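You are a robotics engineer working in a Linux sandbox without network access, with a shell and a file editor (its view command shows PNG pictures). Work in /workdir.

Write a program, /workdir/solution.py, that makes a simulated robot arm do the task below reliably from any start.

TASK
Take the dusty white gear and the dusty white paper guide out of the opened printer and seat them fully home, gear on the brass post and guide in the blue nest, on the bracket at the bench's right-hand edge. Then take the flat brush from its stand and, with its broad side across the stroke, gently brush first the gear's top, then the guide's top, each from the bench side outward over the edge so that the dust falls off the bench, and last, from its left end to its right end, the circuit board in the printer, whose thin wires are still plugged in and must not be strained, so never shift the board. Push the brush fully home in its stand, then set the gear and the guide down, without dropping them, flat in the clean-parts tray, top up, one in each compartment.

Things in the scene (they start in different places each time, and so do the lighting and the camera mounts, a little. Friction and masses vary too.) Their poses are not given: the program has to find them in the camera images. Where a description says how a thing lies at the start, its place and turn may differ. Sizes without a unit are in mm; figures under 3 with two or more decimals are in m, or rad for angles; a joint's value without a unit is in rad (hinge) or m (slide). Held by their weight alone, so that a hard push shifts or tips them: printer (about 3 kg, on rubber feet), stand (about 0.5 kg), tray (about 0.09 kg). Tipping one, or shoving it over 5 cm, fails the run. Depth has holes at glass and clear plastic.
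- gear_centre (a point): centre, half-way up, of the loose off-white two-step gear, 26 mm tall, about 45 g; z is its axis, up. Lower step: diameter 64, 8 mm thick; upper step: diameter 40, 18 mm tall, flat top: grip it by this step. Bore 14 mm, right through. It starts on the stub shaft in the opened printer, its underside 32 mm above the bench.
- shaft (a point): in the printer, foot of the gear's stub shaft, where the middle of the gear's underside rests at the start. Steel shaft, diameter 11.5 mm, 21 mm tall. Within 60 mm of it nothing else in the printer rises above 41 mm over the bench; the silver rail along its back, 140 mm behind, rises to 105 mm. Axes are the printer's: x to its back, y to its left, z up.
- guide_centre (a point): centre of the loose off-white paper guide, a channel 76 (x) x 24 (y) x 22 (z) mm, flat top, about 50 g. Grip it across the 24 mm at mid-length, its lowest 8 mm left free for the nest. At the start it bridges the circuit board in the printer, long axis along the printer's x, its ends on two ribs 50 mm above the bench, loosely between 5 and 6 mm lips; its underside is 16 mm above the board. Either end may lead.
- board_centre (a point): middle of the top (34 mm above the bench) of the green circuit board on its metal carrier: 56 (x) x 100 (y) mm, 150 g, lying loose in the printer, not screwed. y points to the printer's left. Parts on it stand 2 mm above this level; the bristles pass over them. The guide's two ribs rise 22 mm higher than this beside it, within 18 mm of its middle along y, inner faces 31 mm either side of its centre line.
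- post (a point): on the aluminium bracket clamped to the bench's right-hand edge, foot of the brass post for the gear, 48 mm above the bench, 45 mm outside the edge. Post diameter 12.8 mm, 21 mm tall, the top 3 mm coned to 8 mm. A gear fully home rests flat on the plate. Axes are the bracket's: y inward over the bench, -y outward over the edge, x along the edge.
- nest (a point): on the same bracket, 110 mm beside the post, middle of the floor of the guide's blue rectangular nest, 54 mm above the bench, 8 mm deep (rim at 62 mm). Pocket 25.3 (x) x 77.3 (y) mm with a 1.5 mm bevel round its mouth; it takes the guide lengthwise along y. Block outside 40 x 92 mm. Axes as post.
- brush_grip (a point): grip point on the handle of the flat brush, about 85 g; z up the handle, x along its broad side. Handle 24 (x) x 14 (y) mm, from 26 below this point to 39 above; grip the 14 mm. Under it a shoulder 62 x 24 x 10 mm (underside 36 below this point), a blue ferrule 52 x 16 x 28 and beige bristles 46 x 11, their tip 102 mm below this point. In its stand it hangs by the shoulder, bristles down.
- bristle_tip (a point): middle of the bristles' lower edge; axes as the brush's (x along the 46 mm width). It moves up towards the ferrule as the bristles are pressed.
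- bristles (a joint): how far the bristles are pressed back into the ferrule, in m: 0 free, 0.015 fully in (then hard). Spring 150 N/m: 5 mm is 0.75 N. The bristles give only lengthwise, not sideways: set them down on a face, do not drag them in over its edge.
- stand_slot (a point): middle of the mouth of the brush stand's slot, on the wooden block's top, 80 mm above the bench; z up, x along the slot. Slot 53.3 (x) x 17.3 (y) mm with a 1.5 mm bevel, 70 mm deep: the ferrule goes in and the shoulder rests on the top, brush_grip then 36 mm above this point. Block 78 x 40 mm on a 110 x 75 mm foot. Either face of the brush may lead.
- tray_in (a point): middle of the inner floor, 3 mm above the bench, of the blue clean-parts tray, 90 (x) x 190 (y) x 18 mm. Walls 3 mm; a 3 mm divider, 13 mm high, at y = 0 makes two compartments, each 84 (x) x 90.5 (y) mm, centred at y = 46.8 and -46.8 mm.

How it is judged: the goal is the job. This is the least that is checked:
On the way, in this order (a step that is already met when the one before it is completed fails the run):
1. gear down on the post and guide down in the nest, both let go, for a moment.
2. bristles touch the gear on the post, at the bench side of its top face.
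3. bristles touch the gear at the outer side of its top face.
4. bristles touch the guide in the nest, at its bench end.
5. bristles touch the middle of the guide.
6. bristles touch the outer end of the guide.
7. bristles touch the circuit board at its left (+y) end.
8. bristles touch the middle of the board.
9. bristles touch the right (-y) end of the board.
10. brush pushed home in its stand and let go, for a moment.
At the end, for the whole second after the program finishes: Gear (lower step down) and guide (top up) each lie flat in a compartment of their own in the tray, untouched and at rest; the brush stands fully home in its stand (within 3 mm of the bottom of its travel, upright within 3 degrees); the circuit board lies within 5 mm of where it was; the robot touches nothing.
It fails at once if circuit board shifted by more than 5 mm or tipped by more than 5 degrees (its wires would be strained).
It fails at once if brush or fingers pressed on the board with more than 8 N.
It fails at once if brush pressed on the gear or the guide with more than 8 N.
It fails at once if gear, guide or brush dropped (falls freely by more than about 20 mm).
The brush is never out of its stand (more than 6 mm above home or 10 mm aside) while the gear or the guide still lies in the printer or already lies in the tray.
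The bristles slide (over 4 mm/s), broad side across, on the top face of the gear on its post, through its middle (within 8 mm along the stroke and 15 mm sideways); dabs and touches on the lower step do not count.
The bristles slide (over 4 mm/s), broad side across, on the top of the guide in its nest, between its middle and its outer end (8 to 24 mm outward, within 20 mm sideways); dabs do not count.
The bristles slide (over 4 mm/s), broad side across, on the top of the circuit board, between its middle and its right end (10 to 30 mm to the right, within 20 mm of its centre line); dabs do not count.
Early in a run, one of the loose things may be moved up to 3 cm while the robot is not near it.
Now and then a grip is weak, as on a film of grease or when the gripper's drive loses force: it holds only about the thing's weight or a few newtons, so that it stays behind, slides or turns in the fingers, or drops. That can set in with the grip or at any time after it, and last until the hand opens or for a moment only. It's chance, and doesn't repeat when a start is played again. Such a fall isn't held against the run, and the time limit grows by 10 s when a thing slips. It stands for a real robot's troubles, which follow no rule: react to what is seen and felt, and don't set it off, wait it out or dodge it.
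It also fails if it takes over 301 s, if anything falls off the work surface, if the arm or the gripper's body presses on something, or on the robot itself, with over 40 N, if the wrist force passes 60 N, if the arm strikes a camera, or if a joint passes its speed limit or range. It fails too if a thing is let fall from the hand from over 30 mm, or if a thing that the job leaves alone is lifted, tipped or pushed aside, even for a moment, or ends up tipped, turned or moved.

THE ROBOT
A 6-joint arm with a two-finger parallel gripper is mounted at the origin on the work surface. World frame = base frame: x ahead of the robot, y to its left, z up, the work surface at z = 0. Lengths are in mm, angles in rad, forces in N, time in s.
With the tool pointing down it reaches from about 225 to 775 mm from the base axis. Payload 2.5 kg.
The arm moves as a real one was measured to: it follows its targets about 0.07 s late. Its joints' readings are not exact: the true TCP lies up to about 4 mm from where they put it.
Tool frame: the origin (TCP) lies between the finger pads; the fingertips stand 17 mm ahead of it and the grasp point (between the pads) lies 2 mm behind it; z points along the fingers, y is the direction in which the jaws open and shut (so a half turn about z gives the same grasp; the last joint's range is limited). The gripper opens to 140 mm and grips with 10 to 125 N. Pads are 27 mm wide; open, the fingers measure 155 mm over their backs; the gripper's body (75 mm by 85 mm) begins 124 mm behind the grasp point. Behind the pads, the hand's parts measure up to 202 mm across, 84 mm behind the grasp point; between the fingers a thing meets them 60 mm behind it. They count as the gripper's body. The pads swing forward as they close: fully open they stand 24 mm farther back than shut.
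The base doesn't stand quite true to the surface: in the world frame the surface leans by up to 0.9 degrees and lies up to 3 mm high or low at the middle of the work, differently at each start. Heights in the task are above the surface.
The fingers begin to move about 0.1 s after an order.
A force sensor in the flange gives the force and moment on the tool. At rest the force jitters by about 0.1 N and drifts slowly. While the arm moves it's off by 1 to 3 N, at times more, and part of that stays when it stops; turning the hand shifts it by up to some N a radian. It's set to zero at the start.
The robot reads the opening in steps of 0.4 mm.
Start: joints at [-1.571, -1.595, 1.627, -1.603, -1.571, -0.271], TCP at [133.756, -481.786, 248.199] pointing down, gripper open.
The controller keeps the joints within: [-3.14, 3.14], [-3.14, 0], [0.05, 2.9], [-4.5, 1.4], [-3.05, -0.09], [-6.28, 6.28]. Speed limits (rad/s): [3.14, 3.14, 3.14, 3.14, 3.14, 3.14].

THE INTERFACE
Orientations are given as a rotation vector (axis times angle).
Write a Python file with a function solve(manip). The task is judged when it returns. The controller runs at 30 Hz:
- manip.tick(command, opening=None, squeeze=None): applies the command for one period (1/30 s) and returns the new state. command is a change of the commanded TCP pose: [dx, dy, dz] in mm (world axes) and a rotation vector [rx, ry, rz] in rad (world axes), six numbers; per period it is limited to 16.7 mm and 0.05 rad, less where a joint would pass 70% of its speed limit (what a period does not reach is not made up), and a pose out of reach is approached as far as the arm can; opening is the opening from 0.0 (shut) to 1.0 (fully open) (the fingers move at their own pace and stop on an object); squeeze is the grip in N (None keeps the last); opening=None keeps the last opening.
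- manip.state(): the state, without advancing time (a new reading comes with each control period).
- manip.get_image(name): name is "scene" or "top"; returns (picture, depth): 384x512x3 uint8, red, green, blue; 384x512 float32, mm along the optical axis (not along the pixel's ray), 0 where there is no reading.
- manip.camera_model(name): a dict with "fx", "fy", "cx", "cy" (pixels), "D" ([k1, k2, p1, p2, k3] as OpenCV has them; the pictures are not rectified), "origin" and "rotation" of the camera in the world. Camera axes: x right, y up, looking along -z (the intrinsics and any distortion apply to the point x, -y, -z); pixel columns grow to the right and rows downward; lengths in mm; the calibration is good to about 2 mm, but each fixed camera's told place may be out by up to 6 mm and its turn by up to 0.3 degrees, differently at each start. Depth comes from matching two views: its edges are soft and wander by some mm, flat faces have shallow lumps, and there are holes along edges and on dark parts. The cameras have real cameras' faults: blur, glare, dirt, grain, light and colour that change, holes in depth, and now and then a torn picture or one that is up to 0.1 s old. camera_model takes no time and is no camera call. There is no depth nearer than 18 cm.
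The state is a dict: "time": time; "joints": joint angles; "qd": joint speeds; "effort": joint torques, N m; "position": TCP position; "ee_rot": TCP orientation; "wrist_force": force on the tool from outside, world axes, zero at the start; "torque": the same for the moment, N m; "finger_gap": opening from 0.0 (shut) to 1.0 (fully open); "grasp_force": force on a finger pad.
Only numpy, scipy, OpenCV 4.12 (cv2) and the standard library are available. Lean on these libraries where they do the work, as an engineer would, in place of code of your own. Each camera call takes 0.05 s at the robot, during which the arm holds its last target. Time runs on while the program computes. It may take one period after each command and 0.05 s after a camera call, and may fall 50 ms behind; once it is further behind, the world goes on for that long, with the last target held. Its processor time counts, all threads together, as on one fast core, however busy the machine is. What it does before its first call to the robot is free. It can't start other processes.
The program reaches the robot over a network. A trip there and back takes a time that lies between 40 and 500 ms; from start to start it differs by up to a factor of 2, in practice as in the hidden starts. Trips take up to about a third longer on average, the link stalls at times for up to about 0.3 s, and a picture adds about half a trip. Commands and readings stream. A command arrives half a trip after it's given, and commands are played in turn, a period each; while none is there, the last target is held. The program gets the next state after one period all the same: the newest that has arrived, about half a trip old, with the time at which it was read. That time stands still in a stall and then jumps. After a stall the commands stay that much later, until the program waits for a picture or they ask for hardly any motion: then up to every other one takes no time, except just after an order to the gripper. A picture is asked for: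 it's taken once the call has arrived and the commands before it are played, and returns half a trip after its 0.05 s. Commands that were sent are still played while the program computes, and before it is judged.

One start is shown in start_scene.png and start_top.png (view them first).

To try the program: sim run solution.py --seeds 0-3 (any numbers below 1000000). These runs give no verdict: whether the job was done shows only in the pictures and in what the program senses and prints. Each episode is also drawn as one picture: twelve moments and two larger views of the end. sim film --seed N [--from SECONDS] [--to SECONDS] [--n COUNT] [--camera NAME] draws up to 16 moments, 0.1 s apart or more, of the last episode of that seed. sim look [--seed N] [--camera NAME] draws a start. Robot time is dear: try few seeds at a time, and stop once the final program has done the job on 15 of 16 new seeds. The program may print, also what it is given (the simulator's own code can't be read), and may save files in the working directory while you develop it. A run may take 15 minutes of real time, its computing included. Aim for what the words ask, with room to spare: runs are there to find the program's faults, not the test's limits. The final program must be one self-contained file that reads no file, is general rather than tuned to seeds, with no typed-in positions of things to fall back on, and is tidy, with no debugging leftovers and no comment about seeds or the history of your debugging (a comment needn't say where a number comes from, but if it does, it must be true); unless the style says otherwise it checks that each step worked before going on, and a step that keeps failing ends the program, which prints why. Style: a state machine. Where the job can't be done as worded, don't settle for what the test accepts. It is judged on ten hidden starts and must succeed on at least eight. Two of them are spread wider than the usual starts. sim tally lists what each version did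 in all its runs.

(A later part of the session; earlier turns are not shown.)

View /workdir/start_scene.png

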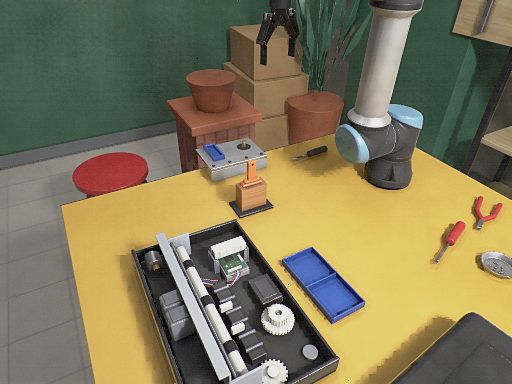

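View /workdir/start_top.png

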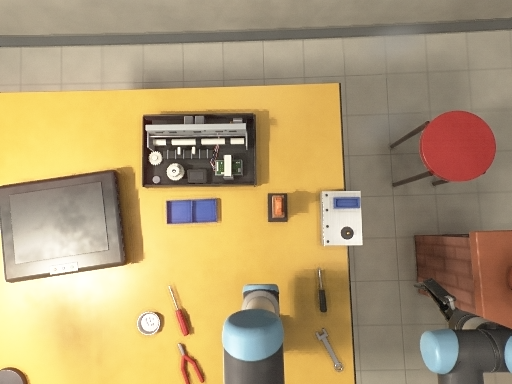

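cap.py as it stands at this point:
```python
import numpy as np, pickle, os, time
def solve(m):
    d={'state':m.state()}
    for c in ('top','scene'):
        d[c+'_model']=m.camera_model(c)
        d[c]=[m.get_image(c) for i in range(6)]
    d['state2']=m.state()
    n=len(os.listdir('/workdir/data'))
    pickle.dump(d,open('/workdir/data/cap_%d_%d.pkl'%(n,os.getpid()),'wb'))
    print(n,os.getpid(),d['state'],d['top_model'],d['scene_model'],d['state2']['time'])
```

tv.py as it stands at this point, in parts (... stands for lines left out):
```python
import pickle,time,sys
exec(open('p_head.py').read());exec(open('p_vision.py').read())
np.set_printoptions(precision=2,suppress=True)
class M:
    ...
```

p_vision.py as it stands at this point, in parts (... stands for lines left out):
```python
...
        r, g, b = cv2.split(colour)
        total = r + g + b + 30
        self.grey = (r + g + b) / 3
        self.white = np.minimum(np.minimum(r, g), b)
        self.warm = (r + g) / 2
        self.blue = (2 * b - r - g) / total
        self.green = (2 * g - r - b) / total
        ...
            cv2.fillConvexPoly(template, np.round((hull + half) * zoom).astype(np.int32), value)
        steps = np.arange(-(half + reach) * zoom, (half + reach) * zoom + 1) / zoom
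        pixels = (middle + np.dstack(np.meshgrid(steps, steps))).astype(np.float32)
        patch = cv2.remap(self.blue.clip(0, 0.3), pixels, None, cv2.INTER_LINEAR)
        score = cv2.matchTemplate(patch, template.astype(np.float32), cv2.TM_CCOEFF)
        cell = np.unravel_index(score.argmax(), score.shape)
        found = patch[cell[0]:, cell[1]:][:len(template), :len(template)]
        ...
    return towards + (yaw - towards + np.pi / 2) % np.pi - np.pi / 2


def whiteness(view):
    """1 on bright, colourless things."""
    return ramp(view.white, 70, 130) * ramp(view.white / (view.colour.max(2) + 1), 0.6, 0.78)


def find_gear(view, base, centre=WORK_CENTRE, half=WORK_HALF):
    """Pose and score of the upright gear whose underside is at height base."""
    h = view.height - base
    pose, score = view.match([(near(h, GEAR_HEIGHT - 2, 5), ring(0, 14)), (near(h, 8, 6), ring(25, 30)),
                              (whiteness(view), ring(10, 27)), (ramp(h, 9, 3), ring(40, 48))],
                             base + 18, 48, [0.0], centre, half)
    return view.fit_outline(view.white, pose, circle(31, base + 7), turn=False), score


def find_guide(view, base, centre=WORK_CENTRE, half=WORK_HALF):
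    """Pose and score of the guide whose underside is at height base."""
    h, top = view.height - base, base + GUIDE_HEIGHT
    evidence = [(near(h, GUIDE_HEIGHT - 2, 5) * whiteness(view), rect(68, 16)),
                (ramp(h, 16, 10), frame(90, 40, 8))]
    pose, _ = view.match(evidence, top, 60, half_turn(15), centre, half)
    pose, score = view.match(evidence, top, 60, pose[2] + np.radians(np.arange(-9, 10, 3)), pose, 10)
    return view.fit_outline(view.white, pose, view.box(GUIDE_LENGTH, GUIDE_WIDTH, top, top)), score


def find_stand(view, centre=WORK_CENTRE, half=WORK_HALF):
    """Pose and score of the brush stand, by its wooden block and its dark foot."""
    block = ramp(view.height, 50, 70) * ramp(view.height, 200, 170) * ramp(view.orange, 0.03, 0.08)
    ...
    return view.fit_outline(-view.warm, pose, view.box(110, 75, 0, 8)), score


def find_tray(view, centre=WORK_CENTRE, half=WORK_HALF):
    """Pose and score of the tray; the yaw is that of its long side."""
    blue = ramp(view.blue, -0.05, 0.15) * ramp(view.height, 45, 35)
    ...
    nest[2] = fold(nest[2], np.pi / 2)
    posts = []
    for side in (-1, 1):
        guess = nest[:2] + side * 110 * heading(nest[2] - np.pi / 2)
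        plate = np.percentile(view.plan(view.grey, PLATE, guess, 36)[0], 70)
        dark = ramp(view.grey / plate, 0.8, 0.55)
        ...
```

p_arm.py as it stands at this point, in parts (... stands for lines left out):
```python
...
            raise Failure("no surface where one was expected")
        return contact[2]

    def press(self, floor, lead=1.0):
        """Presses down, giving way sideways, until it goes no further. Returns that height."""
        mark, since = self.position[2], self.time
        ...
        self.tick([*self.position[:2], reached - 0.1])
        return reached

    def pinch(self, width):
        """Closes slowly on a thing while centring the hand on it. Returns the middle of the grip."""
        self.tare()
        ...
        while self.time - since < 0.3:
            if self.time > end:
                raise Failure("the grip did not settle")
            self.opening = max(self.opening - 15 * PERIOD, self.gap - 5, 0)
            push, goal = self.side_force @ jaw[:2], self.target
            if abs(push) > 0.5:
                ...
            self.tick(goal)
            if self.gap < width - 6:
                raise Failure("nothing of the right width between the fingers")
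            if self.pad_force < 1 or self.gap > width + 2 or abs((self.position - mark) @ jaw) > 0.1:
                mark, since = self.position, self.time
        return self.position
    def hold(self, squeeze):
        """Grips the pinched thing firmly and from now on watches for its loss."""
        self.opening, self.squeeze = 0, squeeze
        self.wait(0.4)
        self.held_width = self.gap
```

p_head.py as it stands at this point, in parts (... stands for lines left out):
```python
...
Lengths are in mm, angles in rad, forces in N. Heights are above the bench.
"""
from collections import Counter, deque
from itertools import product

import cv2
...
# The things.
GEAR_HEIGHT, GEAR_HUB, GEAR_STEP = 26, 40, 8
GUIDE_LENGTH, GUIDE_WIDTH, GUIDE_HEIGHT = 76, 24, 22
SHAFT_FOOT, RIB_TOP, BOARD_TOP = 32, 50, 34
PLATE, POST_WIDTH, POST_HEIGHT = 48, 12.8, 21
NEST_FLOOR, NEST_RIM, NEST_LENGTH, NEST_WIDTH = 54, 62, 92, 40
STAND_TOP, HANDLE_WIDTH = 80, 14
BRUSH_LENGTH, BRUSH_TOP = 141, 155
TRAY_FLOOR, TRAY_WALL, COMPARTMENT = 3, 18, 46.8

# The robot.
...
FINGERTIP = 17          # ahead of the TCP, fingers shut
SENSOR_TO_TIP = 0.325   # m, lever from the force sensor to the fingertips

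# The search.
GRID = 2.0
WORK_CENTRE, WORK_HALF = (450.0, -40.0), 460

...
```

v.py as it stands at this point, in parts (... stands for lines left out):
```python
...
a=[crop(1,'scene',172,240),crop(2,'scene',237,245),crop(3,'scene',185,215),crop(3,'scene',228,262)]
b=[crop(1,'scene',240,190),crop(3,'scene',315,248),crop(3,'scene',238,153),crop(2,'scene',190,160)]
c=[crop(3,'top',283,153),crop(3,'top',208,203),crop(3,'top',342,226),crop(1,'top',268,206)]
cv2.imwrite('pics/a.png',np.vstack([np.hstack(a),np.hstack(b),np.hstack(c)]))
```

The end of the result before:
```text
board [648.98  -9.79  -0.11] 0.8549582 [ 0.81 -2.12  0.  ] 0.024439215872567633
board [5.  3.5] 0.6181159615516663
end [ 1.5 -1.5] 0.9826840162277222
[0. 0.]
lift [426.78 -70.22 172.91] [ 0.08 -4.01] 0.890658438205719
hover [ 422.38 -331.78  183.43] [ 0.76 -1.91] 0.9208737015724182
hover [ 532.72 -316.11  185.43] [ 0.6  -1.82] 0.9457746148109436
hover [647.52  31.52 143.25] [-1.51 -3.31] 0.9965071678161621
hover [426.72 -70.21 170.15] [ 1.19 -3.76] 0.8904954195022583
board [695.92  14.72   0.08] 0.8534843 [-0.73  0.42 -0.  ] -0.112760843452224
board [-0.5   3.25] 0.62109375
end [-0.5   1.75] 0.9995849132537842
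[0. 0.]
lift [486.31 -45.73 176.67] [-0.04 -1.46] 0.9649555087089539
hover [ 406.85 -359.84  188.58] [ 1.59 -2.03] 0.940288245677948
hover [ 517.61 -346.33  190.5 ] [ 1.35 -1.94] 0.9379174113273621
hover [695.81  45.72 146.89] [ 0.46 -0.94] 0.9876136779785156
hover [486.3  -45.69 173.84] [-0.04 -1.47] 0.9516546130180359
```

```bash
cd /workdir; python3 - <<'E'
s=open('p_vision.py').read()
s=s.replace('''        self.white = np.minimum(np.minimum(r, g), b)
''','''        self.white = colour.min(2)
        self.pale = ramp(self.white, 70, 130) * ramp(self.white / (colour.max(2) + 1), 0.55, 0.72)
''')
a=s.index("def whiteness");b=s.index("def find_stand")
s=s[:a]+'''def find_gear(view, base, centre=WORK_CENTRE, half=WORK_HALF):
    """Pose and score of the upright gear whose underside is at height base."""
    h = view.height - base
    pose, score = view.match([(near(h, GEAR_HEIGHT - 2, 5) * view.pale, ring(9, 14)),
                              (near(h, GEAR_STEP, 6) * view.pale, ring(24, 28)),
                              (ramp(h, 9, 3), ring(40, 48))], base + 18, 48, [0.0], centre, half)
    return view.fit_outline(view.white, pose, circle(31, base + 7), turn=False), score


def find_guide(view, base, centre=WORK_CENTRE, half=WORK_HALF):
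    """Pose and score of the guide whose underside is at height base."""
    h, top = view.height - base, base + GUIDE_HEIGHT
    face = near(h, GUIDE_HEIGHT - 2, 5) * view.pale
    evidence = [(face, rect(68, 16)), (1 - ramp(h, 10, 16) * view.pale, frame(86, 34, 8))]
    pose, _ = view.match(evidence, top, 60, half_turn(20), centre, half)
    pose, score = view.match(evidence, top, 60, pose[2] + np.radians(np.arange(-12, 13, 3)), pose, 10)
    return view.fit_outline(view.white, pose, view.box(GUIDE_LENGTH, GUIDE_WIDTH, top, top)), score


'''+s[b:]
s=s.replace('''        patch = cv2.remap(self.blue.clip(0, 0.3), pixels, None, cv2.INTER_LINEAR)
''','''        offset = self.points - centre
        close = (np.hypot(offset[..., 0], offset[..., 1]) < max(size) / 2 + 25) & (offset[..., 2] > -65)
        blue = self.blue.clip(0, 0.3) * ndimage.binary_dilation(close)
        patch = cv2.remap(blue, pixels, None, cv2.INTER_LINEAR)
''')
open('p_vision.py','w').write(s)

s=open('p_arm.py').read()
a=s.index("    def press(");b=s.index("    def pinch(")
s=s[:a]+'''    def descend(self, z, limit=3.0):
        """Lowers the held thing to z. Returns False if it met something on the way."""
        return self.creep(up(-1), self.target[2] - z, lambda: self.force[2] > limit, speed=20, lead=2.8) is None

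    def press(self, floor, home=-np.inf):
        """Presses down, giving way sideways, and returns the height reached.

        Ends at the floor, under load at home, or where it goes no further."""
        mark, since = self.position[2], self.time
        while self.position[2] > floor and self.time - since < 0.8:
            if self.position[2] < home + 0.8 and self.force[2] > 8:
                break
            side = self.force[:2]
            give = 0.012 * side * ramp(np.linalg.norm(side), 1.0, 2.5)
            self.tick([*(self.target[:2] + give), max(self.target[2] - 0.4, self.position[2] - 1.1)])
            if self.position[2] < mark - 0.15:
                mark, since = self.position[2], self.time
        reached = self.position[2]
        self.tick([*self.position[:2], reached])
        return reached

    def support(self):
        """The upward load at rest, averaged from the force sensor and the arm's own give."""
        self.settle()
        self.wait(0.2)
        loads, end = [], self.time + 0.3
        while self.time < end:
            self.tick()
            loads.append((self.force[2] + ARM_STIFFNESS * (self.position[2] - self.target[2])) / 2)
        return np.mean(loads)

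'''+s[b:]
s=s.replace("self.opening - 15 * PERIOD","self.opening - 20 * PERIOD").replace("self.pad_force < 1 or","self.pad_force < 0.3 or")
s=s.replace('''        self.wait(0.4)
        self.held_width = self.gap
''','''        self.wait(0.4)
        if self.pad_force < squeeze / 2:
            raise Failure("the grip is weak")
        self.held_width = self.gap
''')
open('p_arm.py','w').write(s)
s=open('p_head.py').read()
s=s.replace("BRUSH_LENGTH, BRUSH_TOP = 141, 155\n","BRUSH_LENGTH, BRUSH_TOP, BRISTLES = 141, 155, 38\nFERRULE, SHOULDER = (52, 16, 28), (62, 24, 10)\n")
s=s.replace("\n# The search.","""ARM_STIFFNESS = 13      # N/mm, downward, roughly

# The job.
CRUISE = 115            # height of the lowest point of the hand or its load when crossing the bench
PART_GRIP = 10          # fingertips above the underside of the gear or the guide
BRUSH_GRIP = 58         # fingertips below the top of the handle
BRUSH_PRESS = 5         # bristle travel while brushing, 0.75 N
MAX_FAILURES = 4        # of any one state

# The search.""")
s=s.replace("from itertools import product","from functools import partial\nfrom itertools import product")
open('p_head.py','w').write(s)
E
cat > p_job.py <<'E'
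# --------------------------------------------------------------------------- the job

class Part:
    """The gear or the guide. Its place is the middle of its underside."""

    def __init__(self, name, width, height, finder, origin, side):
        self.name, self.width, self.height, self.finder = name, width, height, finder
        self.origin = origin        # height of its underside in the printer
        self.side = side            # which of the tray's compartments it gets
        self.round = finder is find_gear
        self.base = origin          # height at which it was last known to rest
        self.first_seen = None      # its pose in the printer, for the camera
        self.seen = None            # its pose for the camera; None once it is known by touch
        self.place, self.yaw = None, 0.0
        self.seat, self.seat_yaw = None, 0.0
        self.moved = False


class Job:
    """The state machine. A state is an action, the state after it and the state after its failure."""

    def __init__(self, manip):
        self.top, self.scene = Camera(manip, "top"), Camera(manip, "scene")
        tilt = self.top.level()
        self.scene.reframe(tilt)
        self.arm = Arm(manip, tilt)
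        self.parking = self.arm.target
        self.map = Registration()
        self.gear = Part("gear", GEAR_HUB, GEAR_HEIGHT, find_gear, SHAFT_FOOT, 1)
        self.guide = Part("guide", GUIDE_WIDTH, GUIDE_HEIGHT, find_guide, RIB_TOP, -1)
        self.first_view = self.background = self.nest_view = None
        self.post = self.nest = self.stand = self.tray = self.board = None
        self.brush_home, self.brush_yaw = None, 0.0
        self.strokes = deque()

        gear, guide = self.gear, self.guide
        self.states = {
            "survey": (self.survey, "feel bracket", "survey"),
            "feel bracket": (self.feel_bracket, "find gear", "survey"),
            "find gear": (partial(self.find, gear), "pick gear", "find gear"),
            "pick gear": (partial(self.pick, gear), "seat gear", "find gear"),
            "seat gear": (partial(self.seat, gear), "find guide", "find gear"),
            "find guide": (partial(self.find, guide), "pick guide", "find guide"),
            "pick guide": (partial(self.pick, guide), "seat guide", "find guide"),
            "seat guide": (partial(self.seat, guide), "plan strokes", "find guide"),
            "plan strokes": (self.plan_strokes, "find brush", "plan strokes"),
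            "find brush": (self.find_brush, "take brush", "find brush"),
            "take brush": (self.take_brush, "brush", "stow brush"),
            "brush": (self.brush, "stow brush", "stow brush"),
            "stow brush": (self.stow_brush, "find tray", "stow brush"),
            "find tray": (self.find_tray, "lift gear", "find tray"),
            "lift gear": (partial(self.pick, gear), "lay gear", "refind gear"),
            "lay gear": (partial(self.lay, gear), "lift guide", "refind gear"),
            "refind gear": (partial(self.refind, gear), "lift gear", "refind gear"),
            "lift guide": (partial(self.pick, guide), "lay guide", "refind guide"),
            "lay guide": (partial(self.lay, guide), "inspect", "refind guide"),
            "refind guide": (partial(self.refind, guide), "lift guide", "refind guide"),
            "inspect": (self.inspect, "done", "inspect"),
        }

    def run(self):
        """Runs the states. An action may name a different next state by returning it."""
        state, failures = "survey", Counter()
        while state != "done":
            action, on_success, on_failure = self.states[state]
            try:
                state = action() or on_success
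            except Failure as failure:
                failures[state] += 1
                print(f"{self.arm.time:.1f} s, {state}: {failure}")
                self.back_off()
                if failures[state] >= MAX_FAILURES:
                    print(f"Giving up: '{state}' keeps failing ({failure}).")
                    return
                state = on_failure
        print(f"Done after {self.arm.time:.1f} s.")

    # ---- getting about

    def back_off(self):
        """After a failure: lets go of anything that is not being carried and rises clear."""
        arm = self.arm
        try:
            arm.yield_to_contact()
            if arm.held_width is None and arm.gap > 5 and arm.pad_force > 0:
                arm.set_opening(arm.gap + 12)
            arm.move(arm.target + up(25), speed=60)
        except Failure as failure:
            print(f"{arm.time:.1f} s, backing off: {failure}")

    def travel(self, goal, yaw, hanging=0.0):
        """Up, across and down to the goal, with a load that hangs below the fingertips."""
        arm = self.arm
        start, path = arm.target[:2], goal[:2] - arm.target[:2]
        height = CRUISE if np.linalg.norm(path) > 130 or hanging > PART_GRIP else CRUISE - 25
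        share = np.clip((self.stand[:2] - start) @ path / max(path @ path, 1e-6), 0, 1)
        brush_in_hand = hanging > BRISTLES
        if np.linalg.norm(start + share * path - self.stand[:2]) < 120 and not brush_in_hand:
            height = BRUSH_TOP + 20
        z = max(height + hanging, goal[2])
        if arm.target[2] < z:
            arm.move([*start, z])
        arm.move([*goal[:2], z], wrist(yaw))
        arm.move(goal)

    def look(self):
        """A top view with the arm out of the way: over the bracket will do, otherwise it parks."""
        arm = self.arm
        over_bracket = self.gear.seat is not None and np.linalg.norm(arm.target[:2] - self.gear.seat[:2]) < 130
        if not over_bracket and np.linalg.norm(arm.target - self.parking) > 5:
            self.travel(self.parking, arm.yaw)
        arm.settle()
        return self.top.look()

    def look_for(self, name, finder, threshold=0.75):
        """The pose that a finder gives; if it is in doubt, looks again with the arm parked."""
        pose, score = finder(self.look())
        if score < threshold:
            self.travel(self.parking, self.arm.yaw)
            pose, score = finder(self.look())
        if score < threshold:
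            raise Failure(f"cannot see the {name}")
        return pose

    # ---- the bracket

    def survey(self):
        view = self.look()
        self.post, self.nest, score = find_bracket(view)
        self.stand, stand_score = find_stand(view)
        if min(score, stand_score) < 0.65:
            raise Failure("cannot see the bracket and the stand")
        self.first_view, self.nest_view = view, self.scene.look()

    def feel_bracket(self):
        """Measures the plate's height, the post's centre and the nest's ends with the fingers."""
        arm, inward = self.arm, self.nest[2]
        self.map = Registration()
        spot = self.post + 0.42 * (self.nest[:2] - self.post) + 20 * heading(inward)
        arm.set_opening(0, wait=False)
        self.travel(self.map.to_arm(spot, PLATE + 18), inward)
        plate = arm.touch(36)
        self.map.add_height(spot, PLATE, plate)

        above = plate + POST_HEIGHT + 4
        for yaw in (inward, inward - np.pi / 2):
            arm.move([*arm.target[:2], above])
            arm.set_opening(48, wait=False)
            arm.move([*self.map.to_arm(self.post, 0)[:2], above], wrist(yaw))
            arm.lower_fingers(plate + 10)
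            self.map.add_place(self.post, arm.pinch(POST_WIDTH), arm.jaw, 0.4)
            arm.set_opening(28)
        post = self.map.to_arm(self.post, PLATE)

        along = heading(inward - np.pi / 2)
        side = np.sign((self.nest[:2] - self.post) @ along)
        arm.move([*arm.target[:2], above])
        arm.set_opening(NEST_LENGTH + 20, wait=False)
        arm.move([*(post[:2] + side * NEST_SPACING * along), plate + 10 + pad_retreat(NEST_LENGTH)])
        arm.lower_fingers(plate + 5 - pad_retreat(NEST_LENGTH))
        between = arm.pinch(NEST_LENGTH)[:2] - post[:2]
        arm.set_opening(NEST_LENGTH + 14)
        arm.move([*arm.target[:2], above])

        yaw = np.arctan2(between[1], between[0])
        if abs(fold(yaw, inward - np.pi / 2) - (inward - np.pi / 2)) > 0.08:
            raise Failure("the nest is not where it was seen")
        nest = np.r_[post[:2] + NEST_SPACING * heading(yaw), plate + NEST_FLOOR - PLATE]
        self.gear.seat, self.gear.seat_yaw = np.r_[post[:2], plate], fold(yaw)
        self.guide.seat, self.guide.seat_yaw = nest, fold(yaw) + np.pi / 2

        # The nest, now known exactly, lines the scene camera up with the arm.
        middle = np.r_[nest[:2], plate + (NEST_RIM - PLATE) / 2]
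        pixel, score = self.nest_view.blue_block(middle, (NEST_WIDTH, NEST_LENGTH, NEST_RIM - PLATE), yaw, 8)
        if score > 0.6:
            self.scene.aim(middle, pixel)

    # ---- the gear and the guide

    def find(self, part):
        """Finds a part where it last rested or, failing that, wherever it has fallen."""
        pose, score = part.finder(self.parts_view(), part.base)
        if score < 0.85:
            self.travel(self.parking, self.arm.yaw)
            view = self.parts_view()
            bases = [part.base, *range(0, 76, 8)] if part.moved else [part.base]
            (pose, score), base = max(((part.finder(view, b), b) for b in bases), key=lambda found: found[0][1])
            if score < 0.7:
                raise Failure(f"cannot see the {part.name} lying upright anywhere")
            part.base = base
        part.seen, part.yaw = pose, pose[2]
        if not part.moved:
            part.first_seen = pose

    def parts_view(self):
        """A top view in which only things that were not part of the scenery count as pale."""
        view = self.look()
        self.stand = max(find_stand(view), (self.stand, 0.75), key=lambda found: found[1])[0]
        if self.gear.moved:
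            view.pale *= ramp(view.height - self.background, 3, 8)
        else:
            self.background = np.where(view.height > BRUSH_TOP + 20, self.first_view.height, view.height)
            for part in (self.gear, self.guide):
                centre = part.finder(view, part.origin)[0][:2]
                self.background[np.linalg.norm(view.points[..., :2] - centre, axis=2) < 46] = 0
        return view

    def refind(self, part):
        self.find(part)
        self.tray = self.look_for("tray", find_tray)

    def pick(self, part):
        arm = self.arm
        if part.seen is None:
            arm.set_opening(part.width + 12, wait=False)
            self.travel(part.place + up(part.height + 4), part.yaw)
        else:
            self.feel_part(part)
        arm.lower_fingers(part.place[2] + PART_GRIP)
        self.centre_on(part)
        arm.hold(30)
        part.moved = True
        arm.move(arm.target + up(28), speed=60)
        arm.settle()

    def feel_part(self, part):
        """Feels the top of a part known only from the camera and centres the gear crosswise.

        Ends above the part with the fingers open."""
        arm = self.arm
        yaw = part.yaw + np.pi / 2 * part.round
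        arm.set_opening(0, wait=False)
        self.travel(self.map.to_arm(part.seen, part.base + part.height + (14 if part.moved else 8)), yaw)
        top = arm.touch(28 if part.moved else 16)
        if not part.moved:
            self.map.add_height(part.seen, part.base + part.height, top)
        part.place = np.r_[self.map.to_arm(part.seen, 0)[:2], top - part.height]
        arm.move(part.place + up(part.height + 3))
        arm.set_opening(part.width + 18)
        if part.round:
            arm.lower_fingers(top - 10)
            self.centre_on(part)
            arm.set_opening(part.width + 18)
            arm.move(part.place + up(part.height + 3))
            arm.move(arm.target, wrist(part.yaw))

    def centre_on(self, part):
        """Pinches a part. The gear on its shaft is also a landmark for the camera's map."""
        arm = self.arm
        felt = arm.pinch(part.width)
        if part.round and not part.moved:
            shift = (felt - part.place)[:2] @ arm.jaw
            play = SHAFT_PLAY * np.sign(shift) * ramp(abs(shift), 0.1, 0.5)
            self.map.add_place(part.seen, felt[:2] + play * arm.jaw, arm.jaw, 1.0)
        part.place = np.r_[felt[:2], part.place[2]]

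    def seat(self, part):
        """Puts the gear on the post or the guide in the nest."""
        arm = self.arm
        depth = POST_HEIGHT if part.round else NEST_RIM - NEST_FLOOR
        home = part.seat + up(PART_GRIP)
        along, across = np.r_[heading(part.seat_yaw), 0], np.r_[heading(part.seat_yaw + np.pi / 2), 0]
        offsets = [0 * along, 2.5 * along, -2.5 * along] + [2.5 * across, -2.5 * across] * part.round
        self.travel(home + up(depth + 14), part.seat_yaw, PART_GRIP)
        for offset in offsets:
            short = self.insert(home + offset, depth)
            if short < (depth - 7 if part.round else depth - 2.5):
                break
            arm.move([*arm.target[:2], arm.target[2] + depth - short + 10], speed=60)
            arm.move([*(home + offset)[:2], arm.target[2]])
        else:
            self.set_aside(part)
            raise Failure("it does not go in; set aside to be gripped afresh")
        part.base = PLATE if part.round else NEST_FLOOR
        self.let_go(part.width, part.seat + up(part.height), 0.8)
        part.seen, part.place, part.yaw = None, part.seat, part.seat_yaw

    def insert(self, home, depth):
        """Lowers the held thing into a fit of that depth. Returns how far short of home it ended."""
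        arm, mouth = self.arm, home[2] + depth
        arm.move([*home[:2], arm.target[2]])
        arm.tare()
        arm.descend(mouth + 1)
        reached = arm.press(mouth - 4)
        if reached <= mouth - 4:
            arm.descend(home[2] + 1.5, limit=5)
            reached = arm.press(home[2] - 3, home[2])
        return reached - home[2]

    def let_go(self, width, top, tolerance):
        """Releases the held thing, then feels that its top is where it should be."""
        arm = self.arm
        above = max(top[2] + 3, arm.target[2] + 15)
        arm.set_opening(width + 10)
        arm.move([*arm.target[:2], above], speed=150)
        arm.settle()
        arm.set_opening(0)
        height = arm.touch(above - top[2] + 5)
        if tolerance < height - top[2] < 8:
            height = arm.press(top[2] - 2, top[2])
        arm.move(arm.target + up(8))
        if abs(height - top[2]) > tolerance:
            raise Failure(f"it lies {height - top[2]:+.1f} mm from its proper height")

    def set_down(self, part, seen, base, yaw):
        """Stands the held part on a flat surface and lets it go."""
        arm = self.arm
        place = self.map.to_arm(seen, base)
        home = place[2] + PART_GRIP
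        self.travel(place + up(PART_GRIP + TRAY_WALL + 8), yaw, PART_GRIP)
        arm.tare()
        arm.descend(home + 3)
        reached = arm.press(home - 5, home + 2)
        part.base = base
        self.let_go(part.width, np.r_[place[:2], min(reached, home + 2.5) - PART_GRIP + part.height], 2.5)

    def set_aside(self, part):
        """Sets the held part down on the nearest clear piece of bench."""
        height, corner = self.first_view.plan(self.background, 0, WORK_CENTRE, WORK_HALF)
        clear = ndimage.distance_transform_edt(np.abs(height) < 9) * GRID > 75
        spots = corner + GRID * np.argwhere(clear)
        spots = spots[np.abs(np.linalg.norm(spots, axis=1) - 500) < 200]
        spots = spots[np.linalg.norm(spots - self.stand[:2], axis=1) > 130]
        if len(spots) == 0:
            raise Failure("no clear piece of bench")
        self.set_down(part, spots[np.linalg.norm(spots - self.arm.target[:2], axis=1).argmin()], 0, self.arm.yaw)

    # ---- the brush

    def plan_strokes(self):
        """Each stroke is the middle of a top face, a direction and two distances along it."""
        guess = self.guide.first_seen
        self.board = self.look_for("circuit board", partial(find_board, guess=guess), 0.65)
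        outward = self.gear.seat_yaw - np.pi / 2
        self.strokes = deque([
            (self.gear.seat + up(GEAR_HEIGHT), outward, -14, 32),
            (self.guide.seat + up(GUIDE_HEIGHT), outward, -32, 50),
            (self.map.to_arm(self.board, BOARD_TOP), fold(guess[2]) - np.pi / 2, -43, 45),
        ])

    def find_brush(self):
        self.stand = self.look_for("brush stand", find_stand)

    def take_brush(self):
        arm = self.arm
        arm.set_opening(0, wait=False)
        above = self.map.to_arm(self.stand, BRUSH_TOP + 7)
        self.travel(above, self.stand[2])
        top = arm.touch(13)
        self.map.add_height(self.stand, BRUSH_TOP, top)
        arm.move([*above[:2], top + 3])
        arm.set_opening(HANDLE_WIDTH + 20)
        arm.lower_fingers(top - BRUSH_GRIP)
        self.brush_home, self.brush_yaw = arm.pinch(HANDLE_WIDTH), arm.yaw
        arm.hold(60)
        arm.move(arm.target + up(FERRULE[2] + BRISTLES + 20), speed=90)
        self.check_brush()

    def brush_slip(self):
        """How far the brush has slid in the fingers, along its broad side and downward."""
        arm = self.arm
        arm.settle()
        centre = arm.position - up(BRUSH_HANG - BRISTLES - FERRULE[2] / 2 - 2)  # the blue appears 2 mm high
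        pixel, score = self.scene.look().blue_block(centre, FERRULE, arm.yaw, 18, lid=SHOULDER)
        arm.tick()
        if score < 0.6:
            print(f"{arm.time:.1f} s: the brush's ferrule is not clearly seen; going by touch alone")
            return 0.0, 0.0
        nominal = self.scene.project(centre)
        axes = self.scene.project(centre + [np.r_[heading(arm.yaw), 0], up(-1)]) - nominal
        return np.linalg.solve(axes.T, pixel - nominal)

    def check_brush(self):
        """Fails if the brush has slid by much; otherwise returns how far it hangs below the fingertips."""
        aside, down = self.brush_slip()
        if down > 6 or abs(aside) > 7:
            raise Failure(f"the brush has slid {down:.0f} mm down and {aside:.0f} mm aside in the fingers")
        return BRUSH_HANG + max(down - 2, 0)

    def brush(self):
        while self.strokes:
            self.stroke(*self.strokes[0])
            self.strokes.popleft()

    def stroke(self, face, direction, start, end):
        """Sets the bristles down on a face and draws them along it, broad side across."""
        arm, along = self.arm, np.r_[heading(direction), 0]
        self.travel(face + start * along + up(BRUSH_HANG + 30), direction + np.pi / 2, BRUSH_HANG)
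        touching = face[2] + self.check_brush()
        arm.tare()
        gentle = arm.descend(touching + 3)
        unloaded = arm.support()
        for press in (BRUSH_PRESS, BRUSH_PRESS + 3):
            if not (gentle and arm.descend(touching - press, limit=arm.force[2] + 2.5)):
                raise Failure("the bristles met something hard")
            if arm.support() - unloaded > 0.25:
                break
        else:
            raise Failure("the bristles do not reach the face")
        arm.tare()
        if arm.creep(along, end - start, lambda: arm.side_force @ along[:2] < -2.0, speed=25, lead=6) is not None:
            raise Failure("the bristles caught on something")
        arm.move(arm.target + up(20), speed=100)

    def stow_brush(self):
        """Pushes the brush home. If strokes are left to do, it is then gripped afresh."""
        arm = self.arm
        if arm.held_width is None:
            return self.find_lost_brush()
        depth, broad = FERRULE[2], np.r_[heading(self.brush_yaw), 0]
        clear = up(depth + BRISTLES + 30)
        self.travel(self.brush_home + clear, self.brush_yaw, BRUSH_HANG)
        aside, down = self.brush_slip()
        slip = up(down * (down > 4)) - broad * aside * (abs(aside) > 3)
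        across = np.r_[arm.jaw, 0]
        for offset in (0 * broad, 2.5 * across, -2.5 * across, 3 * broad, -3 * broad):
            if self.insert(self.brush_home + slip + offset, depth) < depth / 2:
                break
            arm.move([*arm.target[:2], (self.brush_home + slip + clear)[2] - 20], speed=90)
        else:
            raise Failure("the brush does not go into its slot")
        self.let_go(HANDLE_WIDTH + 6, self.brush_home + up(BRUSH_GRIP), 1.5)
        return "take brush" if self.strokes else None

    def find_lost_brush(self):
        """The hand is empty: carries on if the brush hangs in its stand."""
        self.stand = self.look_for("brush stand", find_stand)
        if not brush_in_stand(self.look(), self.stand):
            raise Failure("the brush is neither in the hand nor in its stand")
        return "take brush" if self.strokes else None

    # ---- the tray

    def find_tray(self):
        self.arm.set_opening(GEAR_HUB + 12, wait=False)
        self.travel(self.gear.seat + up(GEAR_HEIGHT + 4), self.gear.seat_yaw)
        self.tray = self.look_for("tray", find_tray)

    def compartment(self, part):
        return self.tray[:2] + part.side * COMPARTMENT * heading(fold(self.tray[2], np.pi / 2))

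    def lay(self, part):
        self.set_down(part, self.compartment(part), TRAY_FLOOR, self.tray[2])
        if part is self.gear and self.guide.base == TRAY_FLOOR:
            return "inspect"

    def inspect(self):
        """A last look, from the parking place, that everything is where it belongs."""
        self.tray = self.look_for("tray", find_tray, 0.65)
        view = self.look()
        for part in (self.gear, self.guide):
            pose, score = part.finder(view, TRAY_FLOOR, self.compartment(part), 20)
            if score < 0.6 or np.linalg.norm(pose[:2] - self.compartment(part)) > 16:
                raise Failure(f"the {part.name} is not seen in its compartment")
        if not brush_in_stand(view, self.stand):
            raise Failure("the brush is not seen in its stand")
        if np.linalg.norm(find_board(view, self.board)[0][:2] - self.board[:2]) > 5:
            raise Failure("the circuit board has shifted")


def solve(manip):
    Job(manip).run()
E
python3 - <<'E'
s=open('p_head.py').read()
s=s.replace("BRUSH_PRESS =","BRUSH_HANG = BRUSH_LENGTH - BRUSH_GRIP\nBRUSH_PRESS =").replace("NEST_FLOOR, NEST_RIM, NEST_LENGTH, NEST_WIDTH = 54, 62, 92, 40","NEST_FLOOR, NEST_RIM, NEST_LENGTH, NEST_WIDTH, NEST_SPACING = 54, 62, 92, 40, 110").replace("SHAFT_FOOT, RIB_TOP, BOARD_TOP = 32, 50, 34","SHAFT_FOOT, SHAFT_PLAY, RIB_TOP, BOARD_TOP = 32, 1.25, 50, 34")
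open('p_head.py','w').write(s)
s=open('p_vision.py').read()
s=s.replace("side * 110 *","side * NEST_SPACING *")
s=s.replace('''def find_tray(''','''def brush_in_stand(view, stand):
    """Whether a handle rises from the middle of the stand."""
    return STAND_TOP + 35 < view.plan(view.height, BRUSH_TOP - 10, stand, 8)[0].max() < BRUSH_TOP + 15


def find_tray(''')
open('p_vision.py','w').write(s)
E
cat > cap.py <<'E'
import pickle
def solve(m):
    d={}
    for c in ('top','scene'):
        d[c+'_model']=m.camera_model(c)
        d[c]=[m.get_image(c) for i in range(3)]
    n=int(abs(d['top_model']['origin'][0])*1000)
    pickle.dump(d,open('/workdir/data/cap_%d.pkl'%n,'wb'));print(n, m.state()['time'])
E
sim run cap.py --seeds 4-27 | grep -A1 printed | grep -v -e printed -e '--' | tr '\n' ' '
cat > tv.py <<'E'
import pickle,time,sys,glob
exec(open('p_head.py').read());exec(open('p_vision.py').read())
np.set_printoptions(precision=1,suppress=True)
class M:
    def __init__(s,d): s.d=d;s.i=0
    def camera_model(s,n): return s.d[n+'_model']
    def get_image(s,n): s.i+=1; return s.d[n][s.i%3]
rows=[]
dg=lambda p:np.r_[p[:2],np.degrees(p[2])]
for f in sorted(glob.glob('data/cap_*.pkl')):
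    m=M(pickle.load(open(f,'rb')));c=Camera(m,'top');c.level()
    v=c.look();t1=time.process_time()
    g=find_gear(v,32);u=find_guide(v,50);st=find_stand(v);tr=find_tray(v);b=find_bracket(v)
    d=b[1][:2]-b[0];e=u[0][:2]-g[0][:2]
    print(f[9:15],'gear',g[0][:2],'%.2f'%g[1],'guide',dg(u[0]),'%.2f'%u[1],'stand',dg(st[0]),'%.2f'%st[1],'%d'%v.plan(v.height,145,st[0],8)[0].max(),'tray',dg(tr[0]),'%.2f'%tr[1],'br',b[0],'%.1f %.2f'%(np.degrees(b[1][2]),b[2]),'| %.1f %.1f %.1f'%(np.hypot(*d),np.hypot(*e),np.degrees(np.arctan2(e[1],e[0])-u[0][2])%180))
    im=cv2.resize(v.colour[...,::-1],None,fx=2,fy=2,interpolation=cv2.INTER_CUBIC).clip(0,255).astype(np.uint8)
    for P in [circle(31,39)(g[0]),v.box(76,24,72,72)(u[0]),v.box(110,75,0,8)(st[0]),v.box(190,90,0,18)(tr[0]),v.box(92,40,48,62)(b[1]),circle(23,48)(b[0])]:
        for q in (c.project(P[0])+.5)*2-.5: im[int(round(q[1])),int(round(q[0]))]=(255,0,255)
    rows.append(im[230:520,270:770])
cv2.imwrite('pics/a.png',np.vstack([np.hstack(rows[i:i+4]) for i in range(0,24,4)]))
E
python3 tv.py
```

View /workdir/pics/a.png

```text
    363293 0.925     361457 1.0167     401602 1.225     339277 0.8583     389622 0.75     374191 0.6833     400843 0.7833     350780 0.7583     358484 0.85     396416 0.8083     373675 0.8333     355211 1.025     364950 0.8333     385048 0.8833     356162 1.0083     374096 0.85     372331 0.9333     399591 1.1167     363126 1.0417     367252 0.7417     361518 1.0417     373155 0.7583     390796 0.825     350037 0.775 339277 gear [526.2 302.4] 0.94 guide [531.3 101.6  -2.6] 0.99 stand [ 395.  -239.6   19. ] 1.00 155 tray [369.6 236.3  85.9] 0.99 br [ 507.6 -380.3] 91.6 0.97 | 109.3 200.9 94.0
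350037 gear [667.4 186.2] 0.91 guide [675.9 -14.3  -2.9] 0.97 stand [413.5 317.8  18. ] 1.00 154 tray [474.5 -62.4 -91.3] 0.98 br [ 517.9 -277.9] 91.7 0.98 | 109.3 200.7 95.3
350780 gear [596.8 348.6] 0.95 guide [594.5 147.2  -4.8] 0.99 stand [361.9 234.   14. ] 0.92 153 tray [ 515.8 -152.5  -90. ] 0.99 br [ 463. -376.] 92.2 0.98 | 108.3 201.5 94.1
355211 gear [624.2 271.8] 0.94 guide [621.3  71.6  -4.8] 0.98 stand [ 455.2 -146.1    4.2] 0.99 151 tray [459.4 120.  -85.7] 0.99 br [ 439.9 -374.4] 94.4 0.98 | 107.5 200.3 94.0
356162 gear [614.1 317.3] 0.94 guide [612.1 114.7  -4.9] 0.99 stand [454.6 234.1   1.9] 1.00 155 tray [422.  -37.5  85.5] 0.99 br [ 497.3 -281.7] 91.3 0.93 | 108.5 202.6 94.3
358484 gear [566.4 222.4] 0.95 guide [568.4  23.4  -3.7] 0.99 stand [413.9 155.9  16.8] 0.99 151 tray [ 409.8 -149.4  -87.1] 0.98 br [ 444. -367.] 88.3 0.98 | 106.9 199.0 94.3
361457 gear [571.8 242.5] 0.98 guide [576.6  41.   -2. ] 1.00 stand [419.3 200.5  17.9] 1.00 155 tray [412.4 -83.8  85.3] 0.99 br [ 433.6 -372.4] 87.6 0.90 | 108.5 201.5 93.3
361518 gear [677.7 174.9] 0.92 guide [693.6 -24.3   1. ] 0.99 stand [364.9 271.4 -19. ] 1.00 154 tray [511.1 -72.7 -91.1] 0.98 br [ 393.4 -365.1] 88.9 0.99 | 109.0 199.8 93.5
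363126 gear [640.6 100.7] 0.95 guide [660.2 -97.2   1.3] 0.99 stand [460.6 225.4   1.2] 1.00 152 tray [ 465.3 -134.1  -90.4] 0.99 br [ 440.7 -377.9] 92.1 0.96 | 111.2 198.8 94.4
363293 gear [581.9 198.7] 0.93 guide [579.8  -2.2  -4.8] 0.99 stand [381.8 290.9  20.8] 1.00 152 tray [418.7 -82.5  86.3] 0.98 br [ 512.5 -294.1] 91.2 0.98 | 108.8 201.0 94.2
364950 gear [512.2 288.3] 0.95 guide [521.1  88.3  -1. ] 0.99 stand [ 451.3 -135.1   -4.1] 0.99 154 tray [372.4 210.8 -91. ] 0.99 br [ 419.  -337.9] 88.4 0.98 | 108.0 200.2 93.6
367252 gear [621.  308.9] 0.90 guide [620.2 108.1  -4.5] 0.98 stand [419.  -35.2 -11.3] 0.98 151 tray [466.8 271.1 -87.1] 0.94 br [ 453.9 -381.3] 90.4 0.98 | 109.2 200.9 94.3
372331 gear [610.  174.1] 0.96 guide [626.7 -26.   -0.2] 0.98 stand [ 464.3 -177.3   -9.2] 1.00 154 tray [383.9 298.9  86.8] 0.99 br [ 481.6 -377. ] 85.7 0.94 | 108.8 200.9 95.0
373155 gear [608.3 285.9] 0.95 guide [618.2  86.   -0.8] 0.99 stand [443.9 278.5 -19.7] 1.00 153 tray [443.2 -96.3 -89.6] 0.99 br [ 499.5 -337.9] 89.3 0.96 | 106.7 200.2 93.6
373675 gear [604.8 298.8] 0.96 guide [635.5 100.5   4.9] 0.99 stand [ 525.6 -136.4   17.5] 1.00 156 tray [324.8 329.9 -91.5] 0.99 br [ 331. -339.] 87.8 0.94 | 107.2 200.7 93.9
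374096 gear [635.2 307.5] 0.96 guide [633.6 107.1  -5.2] 0.99 stand [ 366.2 -222.1   21.2] 0.99 153 tray [399.6 178.4 -90.2] 0.98 br [ 450.7 -371.4] 92.7 0.98 | 109.0 200.4 94.8
374191 gear [698.8 183.8] 0.96 guide [724.2 -15.9   1.2] 0.99 stand [343.7 283.2   1.8] 1.00 152 tray [471.2 -79.6 -85.5] 0.99 br [ 436.8 -373.9] 90.9 0.98 | 108.2 201.3 96.1
385048 gear [664.  234.8] 0.94 guide [674.9  33.3  -1.2] 0.99 stand [489.1 183.5 -13.5] 1.00 153 tray [448.9 -52.5 -90.5] 0.99 br [ 449.3 -366.6] 88.7 0.94 | 110.8 201.8 94.3
389622 gear [572.7 292.4] 0.92 guide [598.6  92.7   2.1] 0.99 stand [ 394.7 -167.2   -4.9] 1.00 156 tray [416.9 177.1 -92.1] 0.97 br [ 325.2 -352.4] 92.2 0.98 | 109.9 201.4 95.3
390796 gear [598.1 169.4] 0.95 guide [620.8 -30.6   0.8] 0.99 stand [ 433.1 -126.6  -12.1] 1.00 152 tray [432.5 343.6 -86.3] 0.99 br [ 449.6 -376.8] 91.1 0.91 | 108.3 201.3 95.7
396416 gear [631.3 347.6] 0.95 guide [637.  147.1  -1.3] 0.99 stand [542.1 -73.8   4.7] 0.99 152 tray [477.2 230.4 -89.4] 0.99 br [ 374.7 -358.2] 89.4 0.99 | 108.1 200.6 93.0
399591 gear [596.7 342.8] 0.96 guide [595.9 142.7  -4.3] 1.00 stand [ 439.8 -107.4    5. ] 0.99 154 tray [386.7 253.2  85.4] 0.98 br [ 504.7 -270.7] 89.4 0.98 | 110.1 200.1 94.1
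400843 gear [560.7 215.8] 0.96 guide [561.4  15.4  -4.8] 0.98 stand [377.3 225.9   4.5] 1.00 153 tray [ 404.1 -151.6  -86.1] 0.99 br [ 412.  -377.8] 90.6 0.96 | 111.5 200.4 95.0
401602 gear [599.2 308.5] 0.93 guide [610.4 107.    0.7] 0.99 stand [ 433.7 -196.1   16.7] 1.00 154 tray [394.2 257.4 -89.6] 0.99 br [ 358.8 -367.1] 91.1 0.98 | 111.0 201.8 92.5
```

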